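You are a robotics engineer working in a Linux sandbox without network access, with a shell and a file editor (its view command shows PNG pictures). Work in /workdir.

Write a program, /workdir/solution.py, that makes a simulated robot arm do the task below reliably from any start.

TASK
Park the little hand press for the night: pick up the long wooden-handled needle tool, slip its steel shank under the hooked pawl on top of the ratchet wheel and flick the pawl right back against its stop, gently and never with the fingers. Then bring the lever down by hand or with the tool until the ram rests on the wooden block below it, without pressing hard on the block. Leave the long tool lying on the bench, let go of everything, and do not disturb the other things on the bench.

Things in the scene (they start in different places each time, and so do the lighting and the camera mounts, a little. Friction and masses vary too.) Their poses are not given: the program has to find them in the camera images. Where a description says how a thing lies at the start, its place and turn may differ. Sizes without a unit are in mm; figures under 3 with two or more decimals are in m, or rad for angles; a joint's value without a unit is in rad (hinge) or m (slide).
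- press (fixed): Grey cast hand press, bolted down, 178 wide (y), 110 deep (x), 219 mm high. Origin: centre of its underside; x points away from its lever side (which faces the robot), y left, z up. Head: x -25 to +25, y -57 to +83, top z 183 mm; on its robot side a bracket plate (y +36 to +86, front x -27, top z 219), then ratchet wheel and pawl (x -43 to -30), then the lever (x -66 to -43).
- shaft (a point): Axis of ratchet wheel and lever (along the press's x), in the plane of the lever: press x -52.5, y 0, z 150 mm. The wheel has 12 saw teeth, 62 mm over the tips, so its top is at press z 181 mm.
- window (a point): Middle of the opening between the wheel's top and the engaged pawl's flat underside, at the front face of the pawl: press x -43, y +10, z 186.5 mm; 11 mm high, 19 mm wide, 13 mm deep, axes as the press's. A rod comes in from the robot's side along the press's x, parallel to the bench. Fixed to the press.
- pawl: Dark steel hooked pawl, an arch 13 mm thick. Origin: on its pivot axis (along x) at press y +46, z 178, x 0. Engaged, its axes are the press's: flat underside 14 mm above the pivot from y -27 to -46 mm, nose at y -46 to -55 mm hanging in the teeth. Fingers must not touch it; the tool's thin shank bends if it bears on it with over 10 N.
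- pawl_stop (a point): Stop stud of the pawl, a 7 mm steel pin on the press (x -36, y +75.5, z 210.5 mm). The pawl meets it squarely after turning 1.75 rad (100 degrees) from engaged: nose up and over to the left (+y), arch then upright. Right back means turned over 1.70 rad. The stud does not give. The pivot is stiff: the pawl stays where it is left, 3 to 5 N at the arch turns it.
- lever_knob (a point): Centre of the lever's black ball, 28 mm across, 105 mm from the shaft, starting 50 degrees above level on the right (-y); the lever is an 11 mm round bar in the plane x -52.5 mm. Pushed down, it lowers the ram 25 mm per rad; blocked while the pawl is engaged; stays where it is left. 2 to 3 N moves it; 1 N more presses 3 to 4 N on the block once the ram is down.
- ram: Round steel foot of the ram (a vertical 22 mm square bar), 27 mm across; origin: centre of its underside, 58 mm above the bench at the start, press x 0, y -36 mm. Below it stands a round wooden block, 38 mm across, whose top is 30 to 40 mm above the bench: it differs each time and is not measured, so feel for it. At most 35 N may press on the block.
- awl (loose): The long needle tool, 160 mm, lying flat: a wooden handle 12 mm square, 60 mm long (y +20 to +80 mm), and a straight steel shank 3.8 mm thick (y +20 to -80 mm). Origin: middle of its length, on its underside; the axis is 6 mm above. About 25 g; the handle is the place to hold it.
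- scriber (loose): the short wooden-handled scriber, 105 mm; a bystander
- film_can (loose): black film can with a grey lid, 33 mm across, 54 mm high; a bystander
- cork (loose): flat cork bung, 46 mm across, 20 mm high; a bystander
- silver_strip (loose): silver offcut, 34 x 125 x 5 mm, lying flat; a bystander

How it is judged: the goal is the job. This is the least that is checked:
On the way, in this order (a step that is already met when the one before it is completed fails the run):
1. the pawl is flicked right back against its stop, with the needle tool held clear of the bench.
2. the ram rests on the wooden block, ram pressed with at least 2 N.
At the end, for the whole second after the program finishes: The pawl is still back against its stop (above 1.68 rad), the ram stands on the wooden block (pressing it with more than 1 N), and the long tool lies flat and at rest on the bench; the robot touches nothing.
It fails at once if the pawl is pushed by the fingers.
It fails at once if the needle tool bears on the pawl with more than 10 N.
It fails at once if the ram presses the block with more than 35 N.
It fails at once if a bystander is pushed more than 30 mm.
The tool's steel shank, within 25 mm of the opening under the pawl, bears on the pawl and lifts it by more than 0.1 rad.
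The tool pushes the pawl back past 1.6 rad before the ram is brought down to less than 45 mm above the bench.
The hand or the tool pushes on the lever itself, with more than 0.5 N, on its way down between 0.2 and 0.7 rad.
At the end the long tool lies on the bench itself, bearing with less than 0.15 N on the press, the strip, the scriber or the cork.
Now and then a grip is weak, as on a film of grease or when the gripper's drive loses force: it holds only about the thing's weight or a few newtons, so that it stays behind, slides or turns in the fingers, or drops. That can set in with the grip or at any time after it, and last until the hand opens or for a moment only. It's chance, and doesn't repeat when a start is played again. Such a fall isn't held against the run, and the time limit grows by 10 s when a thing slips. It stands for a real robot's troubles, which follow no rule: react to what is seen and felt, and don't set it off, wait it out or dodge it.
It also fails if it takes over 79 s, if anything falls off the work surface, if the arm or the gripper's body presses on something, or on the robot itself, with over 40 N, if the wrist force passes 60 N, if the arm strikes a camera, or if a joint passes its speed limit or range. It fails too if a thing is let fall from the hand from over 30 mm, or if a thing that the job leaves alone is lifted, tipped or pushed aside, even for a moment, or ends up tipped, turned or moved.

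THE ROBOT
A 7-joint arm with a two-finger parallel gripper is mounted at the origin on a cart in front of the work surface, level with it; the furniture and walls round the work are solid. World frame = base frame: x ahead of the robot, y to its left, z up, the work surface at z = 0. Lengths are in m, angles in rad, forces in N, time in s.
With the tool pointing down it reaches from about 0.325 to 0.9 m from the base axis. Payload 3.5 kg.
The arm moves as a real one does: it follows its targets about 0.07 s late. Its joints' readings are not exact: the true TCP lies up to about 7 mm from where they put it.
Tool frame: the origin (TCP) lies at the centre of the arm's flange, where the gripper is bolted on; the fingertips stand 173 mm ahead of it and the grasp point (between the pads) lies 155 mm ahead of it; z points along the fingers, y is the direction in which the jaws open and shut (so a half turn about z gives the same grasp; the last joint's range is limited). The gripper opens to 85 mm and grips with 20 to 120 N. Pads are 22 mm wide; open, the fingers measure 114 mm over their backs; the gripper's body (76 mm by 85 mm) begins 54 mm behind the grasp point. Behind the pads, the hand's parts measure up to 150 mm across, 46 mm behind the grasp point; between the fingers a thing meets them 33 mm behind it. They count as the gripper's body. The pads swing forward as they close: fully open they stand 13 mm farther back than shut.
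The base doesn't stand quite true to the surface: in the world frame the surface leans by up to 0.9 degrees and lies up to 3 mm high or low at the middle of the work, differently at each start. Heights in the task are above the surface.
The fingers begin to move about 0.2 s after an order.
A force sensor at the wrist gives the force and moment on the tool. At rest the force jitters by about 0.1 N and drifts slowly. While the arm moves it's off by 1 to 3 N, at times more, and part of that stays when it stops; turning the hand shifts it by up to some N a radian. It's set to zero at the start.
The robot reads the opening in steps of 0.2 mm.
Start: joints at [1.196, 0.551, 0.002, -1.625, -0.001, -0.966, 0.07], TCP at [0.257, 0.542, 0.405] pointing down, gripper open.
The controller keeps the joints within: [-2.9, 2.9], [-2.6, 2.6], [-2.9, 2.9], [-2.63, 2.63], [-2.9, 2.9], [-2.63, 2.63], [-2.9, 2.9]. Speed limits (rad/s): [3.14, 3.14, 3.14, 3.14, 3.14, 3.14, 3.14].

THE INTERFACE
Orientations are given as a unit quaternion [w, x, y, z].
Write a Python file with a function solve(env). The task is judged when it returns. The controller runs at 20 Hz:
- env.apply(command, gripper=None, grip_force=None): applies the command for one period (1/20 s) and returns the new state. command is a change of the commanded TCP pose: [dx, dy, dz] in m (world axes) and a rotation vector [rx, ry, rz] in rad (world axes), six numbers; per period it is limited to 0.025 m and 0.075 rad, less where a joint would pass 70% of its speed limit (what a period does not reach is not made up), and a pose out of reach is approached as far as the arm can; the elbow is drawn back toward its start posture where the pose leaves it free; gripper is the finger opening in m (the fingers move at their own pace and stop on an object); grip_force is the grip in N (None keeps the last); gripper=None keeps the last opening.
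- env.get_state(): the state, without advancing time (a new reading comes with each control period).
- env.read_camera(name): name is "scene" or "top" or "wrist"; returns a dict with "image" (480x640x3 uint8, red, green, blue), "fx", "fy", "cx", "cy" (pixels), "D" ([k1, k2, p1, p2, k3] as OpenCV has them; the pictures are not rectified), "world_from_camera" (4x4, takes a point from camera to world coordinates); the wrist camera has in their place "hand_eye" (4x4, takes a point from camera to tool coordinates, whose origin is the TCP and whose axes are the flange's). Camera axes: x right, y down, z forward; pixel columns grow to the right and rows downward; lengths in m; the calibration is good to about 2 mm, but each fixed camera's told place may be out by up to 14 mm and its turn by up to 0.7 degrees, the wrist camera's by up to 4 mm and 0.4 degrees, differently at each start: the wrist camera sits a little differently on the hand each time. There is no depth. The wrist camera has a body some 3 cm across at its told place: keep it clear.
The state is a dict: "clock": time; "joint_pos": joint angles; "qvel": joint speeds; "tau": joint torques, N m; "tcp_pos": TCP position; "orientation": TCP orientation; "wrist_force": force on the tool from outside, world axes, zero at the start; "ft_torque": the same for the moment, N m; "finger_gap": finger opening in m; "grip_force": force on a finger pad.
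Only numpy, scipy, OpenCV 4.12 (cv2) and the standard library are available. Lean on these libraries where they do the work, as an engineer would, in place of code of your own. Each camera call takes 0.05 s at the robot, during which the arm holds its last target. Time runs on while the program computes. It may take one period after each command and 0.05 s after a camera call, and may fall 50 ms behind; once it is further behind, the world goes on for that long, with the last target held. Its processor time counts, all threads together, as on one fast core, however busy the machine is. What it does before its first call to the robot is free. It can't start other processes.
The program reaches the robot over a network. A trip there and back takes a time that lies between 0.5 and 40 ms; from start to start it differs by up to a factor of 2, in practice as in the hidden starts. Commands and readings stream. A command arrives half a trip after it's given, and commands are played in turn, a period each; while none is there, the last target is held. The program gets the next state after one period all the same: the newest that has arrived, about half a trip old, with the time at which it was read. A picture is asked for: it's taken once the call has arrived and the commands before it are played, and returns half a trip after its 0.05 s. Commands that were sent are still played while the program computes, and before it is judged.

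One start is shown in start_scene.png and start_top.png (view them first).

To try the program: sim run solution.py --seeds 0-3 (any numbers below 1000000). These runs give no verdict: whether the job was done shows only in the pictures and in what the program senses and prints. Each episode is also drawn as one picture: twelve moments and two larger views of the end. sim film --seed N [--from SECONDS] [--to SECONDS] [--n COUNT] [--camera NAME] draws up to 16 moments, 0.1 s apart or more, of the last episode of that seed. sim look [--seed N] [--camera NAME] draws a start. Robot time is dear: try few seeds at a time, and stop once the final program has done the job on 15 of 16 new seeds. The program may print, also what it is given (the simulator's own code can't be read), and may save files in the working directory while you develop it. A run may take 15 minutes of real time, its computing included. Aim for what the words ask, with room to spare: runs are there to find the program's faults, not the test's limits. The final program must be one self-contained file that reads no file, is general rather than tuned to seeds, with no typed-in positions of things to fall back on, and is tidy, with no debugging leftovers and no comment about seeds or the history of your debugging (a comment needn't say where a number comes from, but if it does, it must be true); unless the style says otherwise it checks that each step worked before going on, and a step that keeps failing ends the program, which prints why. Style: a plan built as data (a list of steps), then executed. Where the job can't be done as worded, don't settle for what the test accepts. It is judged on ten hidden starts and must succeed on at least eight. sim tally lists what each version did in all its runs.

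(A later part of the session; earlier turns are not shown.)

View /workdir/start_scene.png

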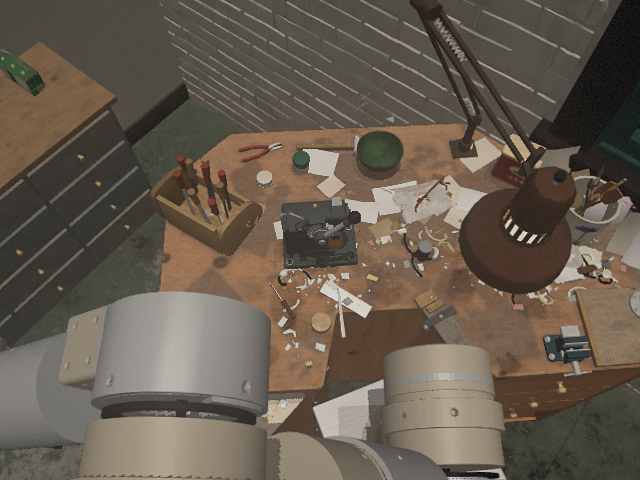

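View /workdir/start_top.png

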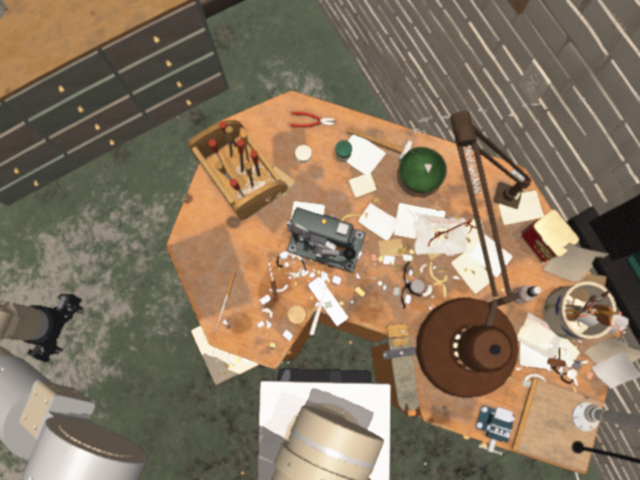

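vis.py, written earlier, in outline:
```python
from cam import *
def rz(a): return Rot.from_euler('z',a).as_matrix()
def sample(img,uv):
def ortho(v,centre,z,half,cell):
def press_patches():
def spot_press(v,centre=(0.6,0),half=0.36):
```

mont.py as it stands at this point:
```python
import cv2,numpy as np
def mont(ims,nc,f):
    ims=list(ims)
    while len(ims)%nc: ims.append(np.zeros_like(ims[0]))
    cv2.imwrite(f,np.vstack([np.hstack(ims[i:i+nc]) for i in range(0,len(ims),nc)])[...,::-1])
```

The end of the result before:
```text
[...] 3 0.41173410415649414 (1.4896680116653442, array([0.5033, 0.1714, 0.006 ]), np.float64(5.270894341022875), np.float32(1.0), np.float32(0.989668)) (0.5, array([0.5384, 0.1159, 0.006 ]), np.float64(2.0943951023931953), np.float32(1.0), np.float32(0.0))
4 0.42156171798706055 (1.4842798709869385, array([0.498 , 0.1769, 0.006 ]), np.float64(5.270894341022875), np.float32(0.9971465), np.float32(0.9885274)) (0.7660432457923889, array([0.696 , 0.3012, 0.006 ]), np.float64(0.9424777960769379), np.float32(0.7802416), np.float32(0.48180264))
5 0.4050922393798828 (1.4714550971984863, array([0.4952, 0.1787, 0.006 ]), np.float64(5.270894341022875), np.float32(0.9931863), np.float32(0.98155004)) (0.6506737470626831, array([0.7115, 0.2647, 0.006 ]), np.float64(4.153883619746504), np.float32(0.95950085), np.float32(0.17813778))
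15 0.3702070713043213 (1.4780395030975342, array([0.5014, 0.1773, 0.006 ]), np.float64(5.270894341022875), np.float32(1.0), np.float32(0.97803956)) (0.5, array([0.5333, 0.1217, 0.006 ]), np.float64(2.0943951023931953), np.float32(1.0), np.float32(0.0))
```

```bash
cd /workdir; cat > p2.py <<'E'
import sys; sys.path.insert(0,'/workdir')
from vis import *
cv2.setNumThreads(1)
TILT=0.17
class B(A):
    yaw=1.129;tilt=0
    def go(s,pt,yaw,tp=(0,0,0.168),v=0.35,w=1.3,tilt=TILT):
        tp=np.array(tp);p0=s.p+s.R@tp;y0,t0=s.yaw,s.tilt;pt=np.array(pt,float)
        n=int(max(np.linalg.norm(pt-p0)/v,abs(yaw-y0)/w,0.25)*1.5*20)+1
        for i in range(1,n+1):
            u=i/n;u=u*u*(3-2*u);R=down(y0+(yaw-y0)*u,t0+(tilt-t0)*u);s.step(p0+(pt-p0)*u-R@tp,R)
        s.yaw,s.tilt=yaw,tilt
    def see(s,tag):
        s.wait(5);c=s.pic();c['tag']=tag;c['i']=len(s.log)
        print(tag,round(s.s['clock'],2),(s.s['tcp_pos']-s.p)*1000,Rot.from_matrix(Rq(s.s['orientation'])@s.R.T).as_rotvec(),s.s['joint_pos'].round(2));return View(c)
def solve(env):
    a=B(env); t=a.pic('top');t['tag']='top'; r=spot_press(View(t))[0]; print(r)
    a.go((0.43,0.23,0.30),0.3); v=a.see('survey'); w=spot_awl(v,(0.45,0.22))[0]; print(w)
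    o,py=r[1],r[2]
    a.go(o+rz(py)@(-0.14,0.01,0.30),py); v=a.see('p0'); r=spot_press(v,o,0.08)[0];print(r);o,py=r[1],r[2]
    a.go(o+rz(py)@(-0.14,0.01,0.26),py); a.see('p1')
    az=np.arctan2(w[1][1],w[1][0]);yaw=az+(w[2]-az+np.pi)%(2*np.pi)-np.pi
    g=w[1]-rz(yaw)@(0.035,0,0)
    a.wait(1,gripper=0.034)
    a.go(g+(0,0,0.26),py);a.go(g+(0,0,0.09),yaw); v=a.see('h0'); w=spot_awl(v,w[1],0.12,1*MM)[0];print(w)
    yaw+=(w[2]-yaw+np.pi)%(2*np.pi)-np.pi; g=w[1]-rz(yaw)@(0.035,0,0)
    a.go(g+(0,0,0.03),yaw); a.see('h1')
    a.go(g+(0,0,0.012),yaw); a.see('h2')
    f0=a.s['wrist_force'].copy()
    for i in range(70):
        a.step(a.p-(0,0,0.0004),a.R)
        if a.s['wrist_force'][2]-f0[2]>4: break
    a.wait(3)
    for s in a.log[-10:]: print(s['cp'][2],s['tcp_pos'][2],s['wrist_force']-f0)
    a.step(a.p+(0,0,0.002),a.R);a.see('low')
    a.wait(12,gripper=0,grip_force=100);a.see('closed');print(a.s['finger_gap'],a.s['grip_force'])
    g=a.p+a.R@(0,0,0.168)
    a.go(g+(0,0,0.025),yaw);a.see('lift')
    a.go(g+(0,0,0.26),yaw);a.go(o+rz(py)@(-0.18,0.01,0.26),py);a.see('c0')
    a.go(o+rz(py)@(-0.18,0.01,0.22),py);a.see('c1')
    a.go(o+rz(py)@(-0.18,0.01,0.186),py);a.see('c2')
    for i in range(20):a.step(a.p+(0,0.0005,0),a.R)
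    for i in range(20):a.step(a.p+(0,0,0.0005),a.R)
    a.see('c3')
    import time
    pickle.dump((a.log,a.pics),open(f'd/p2_{o[0]:.3f}.pkl','wb'))
E
sim run p2.py --seeds 0; sim run p2.py --seeds 16; ls d
```

```text
seed 0: ran (20.42 s, 0.47 s of it while the program computed)
  peaks (forces smoothed over 0.04 s; joint_speed as a share of its limit): {'wrist_N': 15.97, 'joint_speed': 0.7}
  printed:
    (np.float64(0.9458839296088628), array([ 0.557, -0.101,  0.   ]), np.float64(0.0))
    survey 1.91 [1.3268 1.7849 1.8252] [ 0.0005 -0.0052 -0.0005] [ 0.87  0.31 -0.32 -1.9   0.07 -0.78  0.23]
    (1.4808928966522217, array([0.5039, 0.1705, 0.006 ]), np.float64(5.270894341022875), np.float32(1.0), np.float32(0.9808929))
    p0 4.0 [1.5926 1.6172 2.3157] [-0.001  -0.0068 -0.0005] [ 0.22  0.22 -0.4  -2.    0.17 -0.76 -0.28]
    (np.float64(0.9583170860649081), array([ 0.5444, -0.1022,  0.    ]), np.float64(0.03490658503988659))
    p1 4.71 [1.8394 1.5375 2.2717] [-0.0009 -0.0064 -0.0007] [ 0.13  0.25 -0.34 -2.09  0.2  -0.65 -0.37]
    h0 7.67 [1.8288 1.8319 2.2319] [-0.0049 -0.0025 -0.0005] [ 0.84  0.8  -0.4  -1.84  0.2  -0.55  1.4 ]
    (1.332068920135498, array([0.5054, 0.1738, 0.006 ]), np.float64(5.270894341022875), np.float32(1.0), np.float32(0.83206886))
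    h1 8.47 [2.1725 1.5015 3.0511] [-0.0045 -0.0041 -0.001 ] [ 0.8   0.88 -0.32 -1.87  0.17 -0.43  1.44]
    h2 9.18 [1.6104 1.3582 1.778 ] [-0.0058 -0.0017 -0.001 ] [ 0.78  0.9  -0.29 -1.88  0.14 -0.39  1.48]
    0.175978240840806 0.1784968109441208 [0.1587 0.3458 0.0704]
    0.17557824084080598 0.17809624585121817 [-0.0214  0.1933  0.0564]
    0.17517824084080597 0.17769148353301967 [ 0.1537 -0.107  -0.0754]
    0.17477824084080595 0.1772903701962645 [ 0.1247 -0.0141 -0.1522]
    0.17437824084080594 0.17688902590411218 [ 0.1261  0.1588 -0.2152]
    0.17397824084080593 0.17651864065024578 [-0.4582  0.7331  3.1702]
    0.17357824084080592 0.1764441116476959 [-1.5482  0.8106  6.0993]
    0.17357824084080592 0.17632615444928645 [-2.6873  1.5817 11.7696]
    0.17357824084080592 0.17631727393541674 [-2.9883  1.7969 12.2395]
    0.17357824084080592 0.17625146835256894 [-3.7422  2.155  15.7128]
    low 10.94 [1.5245 1.4421 1.3957] [-0.0055 -0.0018 -0.0008] [ 0.76  0.91 -0.26 -1.9   0.08 -0.36  1.54]
    closed 11.85 [1.5033 1.3291 2.043 ] [-0.0058 -0.0014 -0.001 ] [ 0.75  0.9  -0.25 -1.9   0.06 -0.36  1.55]
    0.011752 5.850484105758369
    lift 12.57 [1.7071 1.3782 2.4786] [-0.0056 -0.0029 -0.001 ] [ 0.75  0.85 -0.25 -1.9   0.04 -0.41  1.56]
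    c0 15.32 [0.8996 1.9247 2.5048] [-0.0016 -0.0065 -0.0044] [ 0.02  0.14 -0.22 -2.21  0.11 -0.62 -0.31]
    c1 16.03 [2.0496 2.7413 2.0308] [-0.0008 -0.0053 -0.0022] [-0.01  0.22 -0.2  -2.26  0.17 -0.5  -0.37]
    c2 16.74 [1.9966 2.419  2.0857] [-0.001  -0.0059 -0.0033] [-0.04  0.29 -0.17 -2.3   0.23 -0.39 -0.43]
    c3 19.06 [1.9069 2.3284 2.1793] [-0.0012 -0.0059 -0.0036] [ 0.02  0.27 -0.2  -2.29  0.21 -0.42 -0.39]
seed 0 drawn, picture: /workdir/pics/film_3_0.png
1 run
seed 16: ran (24.3 s, 0.49 s of it while the program computed)
  peaks (forces smoothed over 0.04 s; joint_speed as a share of its limit): {'wrist_N': 9.23, 'joint_speed': 0.39}
  printed:
    (np.float64(0.9455090598400347), array([0.4611, 0.098 , 0.    ]), np.float64(0.3490658503988659))
    survey 1.91 [ 0.5648 -0.1301  0.1126] [-0.0013 -0.0003 -0.0006] [ 0.87  0.31 -0.32 -1.9   0.07 -0.78  0.22]
    (1.2757933139801025, array([0.5058, 0.3561, 0.006 ]), np.float64(3.1066860685499065), np.float32(1.0), np.float32(0.77579325))
    p0 3.51 [ 1.2493 -0.1762  0.4476] [-0.0012 -0.002  -0.0005] [ 0.74  0.03 -0.42 -2.21  0.02 -0.73 -0.04]
    (np.float64(0.8389490215326161), array([0.4645, 0.1039, 0.    ]), np.float64(0.3839724354387525))
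    p1 4.22 [ 0.9278 -0.3596  0.5947] [-0.0005 -0.0016 -0.001 ] [ 0.66  0.11 -0.38 -2.27  0.1  -0.6  -0.18]
    h0 9.28 [ 0.9426 -0.6197  0.447 ] [ 0.0016 -0.0005 -0.0008] [ 0.32  0.79  0.44 -1.58 -0.24 -0.97 -2.29]
    (1.1039669513702393, array([0.5127, 0.3549, 0.006 ]), np.float64(3.1066860685499065), np.float32(1.0), np.float32(0.60396695))
    h1 10.09 [1.2074 0.23   1.2841] [ 0.0028 -0.002  -0.0002] [ 0.38  0.88  0.35 -1.55 -0.22 -0.88 -2.33]
    h2 10.81 [ 0.8078 -0.3208 -0.0511] [ 0.0018  0.0002 -0.0008] [ 0.41  0.92  0.3  -1.53 -0.17 -0.86 -2.37]
    0.17197824084080587 0.17272662269475877 [-0.1821  0.2292  0.2261]
    0.17157824084080586 0.17232898286026133 [-0.2274  0.0943  0.3205]
    0.17117824084080585 0.17192896620450743 [-0.1229  0.0994  0.1248]
    0.17077824084080584 0.17152806865429554 [-0.1525  0.0358  0.1288]
    0.17037824084080583 0.17113043656888247 [ 0.1113 -0.0922  0.4566]
    0.16997824084080582 0.1709171829274231 [-0.3549  0.119   3.8239]
    0.1695782408408058 0.1708567019813737 [-1.0929 -0.0189  5.1546]
    0.1695782408408058 0.1707429937004895 [-1.4789 -0.0238  9.0094]
    0.1695782408408058 0.1707314530619106 [-1.7643 -0.1728  9.3671]
    0.1695782408408058 0.17074145992512108 [-1.746  -0.4111  9.1217]
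    low 13.07 [ 0.7897 -0.3257 -0.0244] [ 0.0022 -0.0004 -0.0009] [ 0.47  0.95  0.2  -1.49 -0.08 -0.85 -2.45]
    closed 13.98 [ 1.0834 -0.5551  0.8439] [ 0.0016 -0.0006 -0.0009] [ 0.48  0.95  0.18 -1.48 -0.06 -0.85 -2.47]
    0.008588 99.88405775631009
    lift 14.69 [ 0.6147 -0.4618  0.3195] [ 0.0018  0.0002 -0.0009] [ 0.49  0.92  0.17 -1.48 -0.04 -0.89 -2.48]
    c0 19.2 [ 0.7207 -0.5792  0.7133] [ 0.0007 -0.0019 -0.0018] [ 0.92  0.1  -0.62 -2.3   0.12 -0.59 -0.17]
    c1 19.92 [ 1.0752 -0.5438  0.7211] [-0.0005 -0.0025 -0.0014] [ 0.74  0.18 -0.5  -2.37  0.24 -0.46 -0.33]
    c2 20.62 [ 1.0755 -0.6088  0.6222] [-0.0007 -0.0024 -0.002 ] [ 0.59  0.24 -0.37 -2.43  0.34 -0.34 -0.46]
    c3 22.94 [ 0.9246 -0.5873  0.4573] [-0.0015 -0.0015 -0.0013] [ 0.66  0.22 -0.39 -2.42  0.27 -0.37 -0.35]
seed 16 drawn, picture: /workdir/pics/film_4_16.png
1 run
p0_scene.pkl
p0_top.pkl
p0_wrist.pkl
p1.pkl
p2_0.465.pkl
p2_0.544.pkl
```

```bash
cd /workdir; cat > t3.py <<'E'
from vis import *
from mont import *
ims=[]
for f in ('0.544','0.465'):
    l,p=pickle.load(open(f'd/p2_{f}.pkl','rb'))
    i=[c['i'] for c in p if c['tag']=='low'][0]
    print([(round(s['finger_gap']*1000,1),round(s['grip_force'],1)) for s in l[i:i+25]+l[i+25::12]])
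    for s in l[-47::2]: print(s['wrist_force'].round(2),s['ft_torque'].round(3),((s['tcp_pos']-s['cp'])*1000).round(2))
    ims+=[c['image'] for c in p if c['tag'] in('p1','h1','closed','lift','c0','c2')]
mont(ims,3,'m.png')
E
python3 t3.py
```

View /workdir/m.png

```text
[(33.9, 0.0), (33.9, 0.0), (33.9, 0.0), (33.9, 0.0), (29.4, 0.0), (21.9, 0.3), (14.5, 0.4), (8.6, 101.5), (8.6, 99.9), (8.6, 99.6), (8.6, 99.7), (8.6, 99.8), (8.6, 99.9), (10.8, 33.3), (11.8, 7.2), (11.8, 6.2), (11.8, 5.9), (11.8, 5.3), (11.8, 3.6), (11.8, 3.5), (11.8, 3.5), (11.8, 3.5), (11.8, 5.0), (11.8, 5.3), (11.8, 5.3), (11.8, 5.3), (11.8, 5.3), (11.8, 5.3), (11.8, 5.3), (11.8, 5.3), (11.8, 5.3), (11.8, 5.3), (11.8, 5.3), (11.8, 5.3), (11.8, 5.3), (11.8, 5.3)]
[ 1.46 -1.44  0.09] [-0.058  0.103 -0.017] [2.01 2.34 1.76]
[ 1.84 -1.68  0.03] [-0.059  0.094 -0.037] [1.86 1.86 2.25]
[ 1.71 -1.78 -0.03] [-0.057  0.101 -0.032] [1.88 1.61 2.36]
[ 1.91 -1.74  0.33] [-0.055  0.095 -0.033] [2.06 1.65 2.44]
[ 1.72 -1.51  0.46] [-0.056  0.095 -0.034] [2.23 1.67 2.46]
[ 1.88 -1.75  0.22] [-0.056  0.091 -0.032] [2.38 1.65 2.38]
[ 1.68 -1.89  0.06] [-0.056  0.104 -0.029] [2.19 1.66 2.2 ]
[ 1.74 -1.83 -0.  ] [-0.065  0.108 -0.035] [2.06 1.67 2.1 ]
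[ 1.62 -1.79 -0.26] [-0.073  0.103 -0.027] [2.01 1.66 2.06]
[ 1.58 -1.63 -0.03] [-0.065  0.104 -0.033] [1.97 1.66 2.03]
[ 1.54 -1.65  0.02] [-0.058  0.107 -0.032] [1.95 1.67 2.02]
[ 1.81 -1.36 -0.1 ] [-0.055  0.106 -0.027] [1.93 2.17 1.51]
[ 1.83 -1.46  0.22] [-0.055  0.082 -0.032] [1.71 2.47 0.71]
[ 1.84 -1.61  0.11] [-0.055  0.091 -0.031] [1.43 2.46 0.71]
[ 1.86 -1.66  0.06] [-0.056  0.091 -0.033] [1.72 2.36 1.04]
[ 1.73 -1.75  0.07] [-0.06   0.1   -0.031] [1.78 2.35 1.19]
[ 1.85 -1.78  0.27] [-0.064  0.09  -0.034] [1.81 2.34 1.25]
[ 1.79 -1.79  0.21] [-0.057  0.091 -0.03 ] [1.84 2.34 1.28]
[ 1.6  -1.69  0.47] [-0.06   0.093 -0.024] [1.86 2.34 1.3 ]
[ 1.92 -1.6  -0.05] [-0.051  0.099 -0.03 ] [1.87 2.34 1.31]
[ 1.73 -1.6   0.16] [-0.047  0.095 -0.029] [1.88 2.34 1.32]
[ 1.79 -1.38  0.09] [-0.057  0.098 -0.032] [1.89 2.34 1.82]
[ 1.99 -1.74  0.19] [-0.067  0.086 -0.036] [1.94 2.33 2.17]
[ 1.94 -1.82  0.21] [-0.064  0.085 -0.03 ] [1.91 2.33 2.18]
[(33.9, 0.0), (33.9, 0.0), (33.9, 0.0), (33.9, 0.0), (29.4, 0.0), (21.9, 0.4), (14.5, 1.0), (8.6, 101.5), (8.6, 100.1), (8.6, 99.4), (8.6, 99.8), (8.6, 99.9), (8.6, 99.8), (8.6, 99.9), (8.6, 99.9), (8.6, 99.9), (8.6, 99.9), (8.6, 99.8), (8.6, 99.5), (8.6, 99.0), (8.6, 99.0), (8.6, 99.0), (8.6, 99.0), (8.6, 99.0), (8.6, 99.0), (8.6, 99.0), (8.6, 99.0), (8.6, 98.9), (8.6, 99.0), (8.6, 98.9), (8.6, 98.9), (8.6, 98.9), (8.6, 98.9), (8.6, 98.9), (8.6, 98.9), (8.6, 99.0), (8.6, 99.0), (8.6, 98.9), (8.6, 99.0)]
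[-0.65  0.19 -0.47] [-0.028  0.175 -0.02 ] [ 1.06 -0.57  0.29]
[-0.72  0.27 -0.5 ] [-0.039  0.182 -0.024] [ 0.9  -0.95  0.67]
[-0.85  0.29 -0.42] [-0.036  0.187 -0.021] [ 0.87 -1.24  0.66]
[-0.87  0.13 -0.54] [-0.046  0.187 -0.018] [ 0.83 -1.17  0.6 ]
[-0.96  0.16 -0.4 ] [-0.042  0.186 -0.023] [ 0.8  -1.13  0.45]
[-0.97  0.41 -0.39] [-0.035  0.184 -0.023] [ 0.79 -1.12  0.34]
[-0.88  0.31 -0.45] [-0.037  0.18  -0.025] [ 0.79 -1.12  0.28]
[-0.8   0.05 -0.39] [-0.04   0.184 -0.024] [ 0.78 -1.13  0.26]
[-0.92  0.25 -0.72] [-0.039  0.182 -0.026] [ 0.78 -1.13  0.24]
[-1.02  0.01 -0.57] [-0.044  0.175 -0.025] [ 0.77 -1.13  0.24]
[-0.74  0.36 -0.4 ] [-0.041  0.183 -0.024] [ 0.77 -1.13  0.23]
[-0.84  0.35 -0.47] [-0.03   0.178 -0.022] [ 0.77 -0.64 -0.27]
[-0.94  0.81 -0.44] [-0.024  0.173 -0.019] [ 0.69  0.03 -1.02]
[-1.03  0.29 -0.49] [-0.04   0.188 -0.028] [ 0.42 -0.19 -0.96]
[-1.06  0.37 -0.44] [-0.035  0.188 -0.028] [ 0.61 -0.33 -0.67]
[-0.9   0.51 -0.29] [-0.035  0.181 -0.018] [ 0.67 -0.38 -0.55]
[-0.74  0.42 -0.26] [-0.042  0.182 -0.022] [ 0.69 -0.42 -0.5 ]
[-0.92  0.39 -0.39] [-0.031  0.178 -0.021] [ 0.71 -0.44 -0.48]
[-1.23  0.12 -0.61] [-0.044  0.182 -0.024] [ 0.72 -0.46 -0.46]
[-0.94  0.22 -0.87] [-0.029  0.174 -0.028] [ 0.73 -0.46 -0.45]
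[-1.01  0.35 -0.78] [-0.034  0.191 -0.026] [ 0.73 -0.47 -0.45]
[-1.09  0.46 -0.42] [-0.026  0.185 -0.022] [ 0.74 -0.47  0.05]
[-0.91  0.4  -0.72] [-0.029  0.194 -0.024] [ 0.79 -0.57  0.43]
[-1.01  0.33 -0.61] [-0.041  0.187 -0.018] [ 0.92 -0.59  0.46]
```

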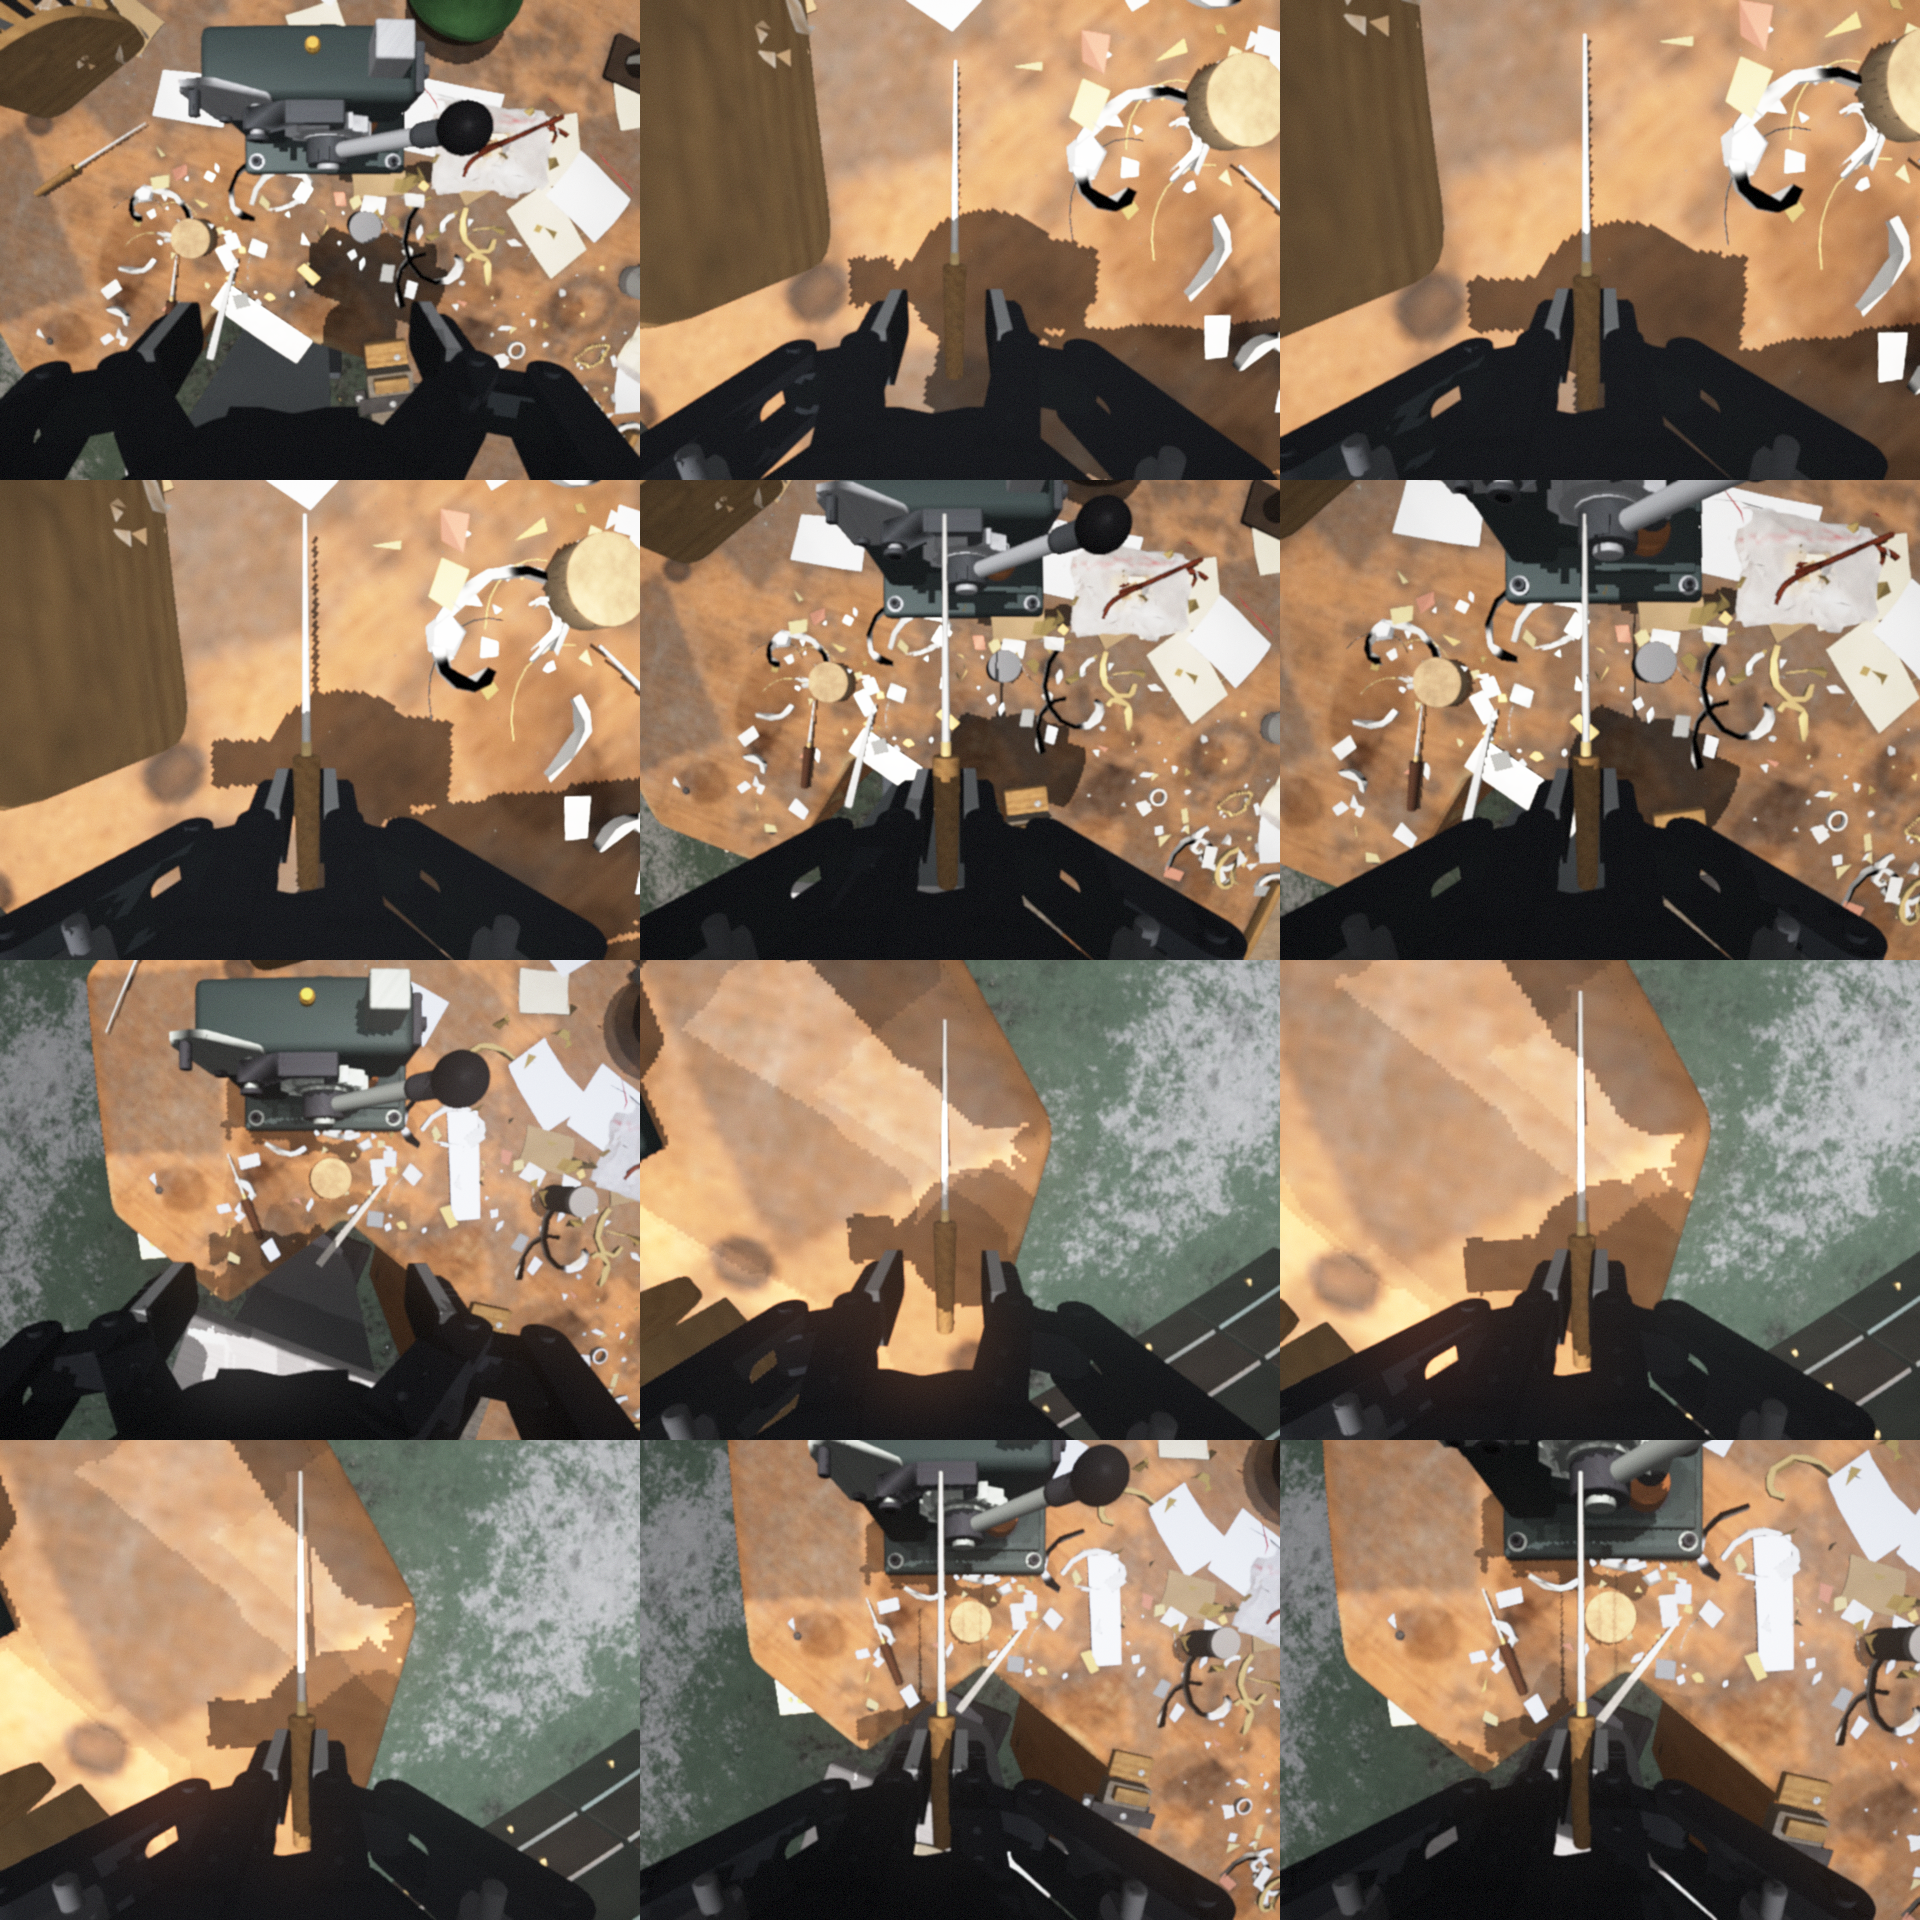

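```bash
cd /workdir; cat > edge.py <<'E'
from vis import *
from scipy.optimize import least_squares
def unit(v): return v/np.linalg.norm(v,axis=-1,keepdims=True)
# contour samples: point, tangent, offset radius (mm)
def edge(a,b,r=0,n=8):
    a,b=np.array(a,float),np.array(b,float);P=a+np.outer((np.arange(n)+.5)/n,b-a);T=np.tile(unit(b-a),(n,1))
    return np.c_[P,T,np.full(n,r)]
def rod(a,b,r,n=8): return np.r_[edge(a,b,r,n),edge(b,a,r,n)]
def ring(c,r,n=12,ball=False):
    a=np.arange(n)*2*np.pi/n;T=np.c_[-np.sin(a),np.cos(a),0*a]
    if ball: return np.c_[np.tile(c,(n,1)),T,np.full(n,r)]
    return np.c_[c+r*np.c_[np.cos(a),np.sin(a),0*a],T,0*a]
def loop(cs,n=5): return np.vstack([edge(a,b,0,n) for a,b in zip(cs,cs[1:]+cs[:1])])
def lever(r): return (-52.5,-r*np.cos(np.radians(50)),150+r*np.sin(np.radians(50)))
D0=dict(ox=5,oy=11,oz=190,orr=4.5,rz=213,pz=198,py0=26,py1=-8.5,wx=-44,wy0=77,wy1=-72,wz=20,wr=8,sr=7.5,kr=14,br=5.5,rh=11,bx=-55,bz=18)
def model(d):
    g=lambda k:d[k]
    h=g('rh')
    return dict(oiler=ring((g('ox'),g('oy'),g('oz')),g('orr'),12,True),knob=ring(lever(105),g('kr'),32,True),
      ram=loop([(x,y-36,g('rz')) for x,y in((-h,-h),(-h,h),(h,h),(h,-h))]),
      bar=rod(lever(25),lever(68),g('br')),
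      pawl=np.vstack([edge((-43,g('py0'),g('pz')),(-43,g('py1'),g('pz'))),edge((-30,g('py0'),g('pz')),(-30,g('py1'),g('pz'))),edge((-43,g('py1'),g('pz')),(-30,g('py1'),g('pz')),0,5)]),
      stud=rod((-41,75.5,210.5),(-29,75.5,210.5),3.5,5),
      w=np.r_[ring((g('wx'),g('wy0'),g('wz')),g('wr')),ring((g('wx'),g('wy1'),g('wz')),g('wr'))])
def place(v,S,pose):
    R=Rot.from_euler('zyx',pose[3:]).as_matrix();P=S[:,:3]*MM@R.T+pose[:3];T=S[:,3:6]@R.T
    P=P+S[:,6:]*MM*unit(np.cross(T,P-v.C))
    uv=v.proj(P);t=unit(v.proj(P+T*1e-4)-uv);return uv,t[:,::-1]*(1,-1)
def feat(v): return cv2.GaussianBlur(np.sqrt(v.img.astype(np.float32)),(0,0),0.7)
def search(F,uv,n,k):
    s=np.arange(-k-.5,k+.51,.25);pr=sample(F,uv[:,None]+s[None,:,None]*n[:,None])
    g=np.linalg.norm(pr[:,4:]-pr[:,:-4],axis=-1);s=s[2:-2]
    i=(g*np.exp(-.5*(s/(k*.8))**2)).argmax(1) if k>3 else g.argmax(1)
    m=g[np.arange(len(i)),i]; w=np.maximum(g-0.6*m[:,None],0)*(abs(s-s[i][:,None])<1.6)
    d=(w*s).sum(1)/(w.sum(1)+1e-9)
    ok=(m>0.2)&(abs(s[i])<k)&(uv>k+1).all(1)&(uv<np.array([639,479])-k-1).all(1)
    return uv+d[:,None]*n,ok
def fit(v,pose,d=D0):
    M=model(d);F=feat(v);allS=np.vstack(list(M.values()));bold=np.vstack([M[k] for k in('oiler','knob','ram')])
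    p0=pose.copy();sig=np.array([.02,.02,.01,.2,.012,.012])
    for S,k in((bold,14),(bold,7),(allS,6),(allS,4),(allS,2.5)):
        uv,n=place(v,S,pose);q,ok=search(F,uv,n,k)
        res=lambda p:((place(v,S[ok],p)[0]-q[ok])*n[ok]).sum(1)
        pose=least_squares(lambda p:np.r_[res(p),(p-p0)/sig],pose,loss='cauchy',f_scale=k/4,x_scale=sig,max_nfev=12).x
    return pose,(abs(res(pose))<1).sum()/len(S),(q,n,ok)
def draw(v,uv,q=None,sc=2,box=(100,0,600,260)):
    x0,y0,x1,y1=box;im=cv2.resize(v.img[y0:y1,x0:x1],None,fx=sc,fy=sc,interpolation=cv2.INTER_CUBIC)
    for P,c in((uv,(255,0,0)),(q,(0,255,0))):
        if P is not None:
            for u in P: cv2.circle(im,tuple((((u-(x0,y0)+.5)*sc-.5)*16).astype(int).tolist()),20,c,-1,cv2.LINE_AA,4)
    return im
E
cat > t4.py <<'E'
from edge import *
from mont import *
import time
V=[]
for f in ('0.544','0.465'):
    l,p=pickle.load(open(f'd/p2_{f}.pkl','rb')); V+=[View(c) for c in p if c['tag'] in('p0','p1')]
l,p=pickle.load(open('d/p1.pkl','rb')); V+=[View(p[i]) for i in (4,5,7,10,12,13)]
d=dict(D0);poses=[]
for v in V:
    r=spot_press(v)[0];poses.append(np.r_[r[1],r[2],0,0])
keys=[k for k in d if k not in('sr','bx','bz')]
for it in range(4):
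    R=[fit(v,p,d) for v,p in zip(V,poses)];poses=[r[0] for r in R];print([round(r[1],2) for r in R])
    def res(x):
        S=np.vstack(list(model(dict(d,**dict(zip(keys,x)))).values()));o=[]
        for j,(v,r) in enumerate(zip(V,R)):
            q,n,ok=r[2];p=x[len(keys)+6*j:][:6];o+=[((place(v,S,p)[0]-q)*n).sum(1)[ok],p[4:]/.012]
        return np.concatenate(o)
    x=least_squares(res,np.r_[[d[k] for k in keys],np.ravel(poses)],loss='cauchy',f_scale=.6,x_scale='jac',max_nfev=30).x
    d.update(zip(keys,x.round(2).tolist()));poses=list(x[len(keys):].reshape(-1,6));print(d)
S=np.vstack(list(model(d).values()))
for p in poses: print(p,p[:3]+Rot.from_euler('zyx',p[3:]).apply([-.043,.01,.1865]))
mont([draw(v,place(v,S,p)[0]) for v,p in zip(V,poses)][:8],2,'m.png')
E
python3 t4.py
```

View /workdir/m.png

```text
[np.float64(0.67), np.float64(0.3), np.float64(0.71), np.float64(0.24), np.float64(0.54), np.float64(0.59), np.float64(0.75), np.float64(0.16), np.float64(0.52), np.float64(0.73)]
{'ox': 6.17, 'oy': 10.51, 'oz': 189.22, 'orr': 4.55, 'rz': 211.87, 'pz': 198.69, 'py0': 9.41, 'py1': -8.62, 'wx': -43.64, 'wy0': 79.13, 'wy1': -68.29, 'wz': 24.46, 'wr': 7.33, 'sr': 7.5, 'kr': 13.6, 'br': 5.29, 'rh': 10.94, 'bx': -55, 'bz': 18}
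[np.float64(0.71), np.float64(0.21), np.float64(0.78), np.float64(0.35), np.float64(0.7), np.float64(0.61), np.float64(0.84), np.float64(0.19), np.float64(0.67), np.float64(0.86)]
{'ox': 6.72, 'oy': 10.34, 'oz': 188.64, 'orr': 4.63, 'rz': 211.78, 'pz': 199.01, 'py0': 25.27, 'py1': -8.58, 'wx': -43.94, 'wy0': 79.29, 'wy1': -69.94, 'wz': 20.36, 'wr': 7.15, 'sr': 7.5, 'kr': 13.54, 'br': 5.26, 'rh': 10.93, 'bx': -55, 'bz': 18}
[np.float64(0.76), np.float64(0.23), np.float64(0.76), np.float64(0.31), np.float64(0.75), np.float64(0.56), np.float64(0.86), np.float64(0.16), np.float64(0.66), np.float64(0.87)]
{'ox': 6.89, 'oy': 10.31, 'oz': 188.36, 'orr': 4.63, 'rz': 211.8, 'pz': 199.21, 'py0': -22.91, 'py1': -8.64, 'wx': -44.57, 'wy0': 79.23, 'wy1': -70.3, 'wz': 18.76, 'wr': 7.11, 'sr': 7.5, 'kr': 13.56, 'br': 5.28, 'rh': 10.93, 'bx': -55, 'bz': 18}
[np.float64(0.65), np.float64(0.26), np.float64(0.66), np.float64(0.33), np.float64(0.71), np.float64(0.59), np.float64(0.77), np.float64(0.19), np.float64(0.61), np.float64(0.79)]
{'ox': 7.3, 'oy': 10.42, 'oz': 187.68, 'orr': 4.58, 'rz': 211.65, 'pz': 198.98, 'py0': 45.94, 'py1': -8.51, 'wx': -44.23, 'wy0': 80.7, 'wy1': -71.68, 'wz': 10.3, 'wr': 7.23, 'sr': 7.5, 'kr': 13.52, 'br': 5.27, 'rh': 10.94, 'bx': -55, 'bz': 18}
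[ 0.5383 -0.0944  0.0016  0.0208  0.023   0.0387] [ 0.4994 -0.0925  0.1893]
[ 0.4096 -0.2058  0.0548  0.825   0.0146 -0.1354] [ 0.3759 -0.2051  0.2435]
[ 0.4632  0.1001  0.0035  0.3745 -0.0014 -0.0234] [0.4193 0.098  0.19  ]
[ 0.3869  0.0755  0.0106 -0.8562  0.1312  0.332 ] [0.3909 0.0512 0.2007]
[ 0.541  -0.0963  0.0029  0.0224  0.0188  0.0336] [ 0.5013 -0.0935  0.1904]
[ 0.5663 -0.1073  0.0018  0.0847 -0.1226 -0.021 ] [ 0.5001 -0.0972  0.1814]
[ 0.5431 -0.1019  0.0016  0.0371 -0.0035 -0.0011] [ 0.4991 -0.0933  0.188 ]
[ 0.412  -0.1528  0.0079  0.4973 -0.0195  0.0054] [ 0.3659 -0.1655  0.1934]
[ 0.5474 -0.1027  0.003   0.0456 -0.0144 -0.0071] [ 0.5013 -0.0933  0.1888]
[ 0.5419 -0.1031  0.0009  0.0377 -0.0014 -0.0026] [ 0.4983 -0.0942  0.1873]
```

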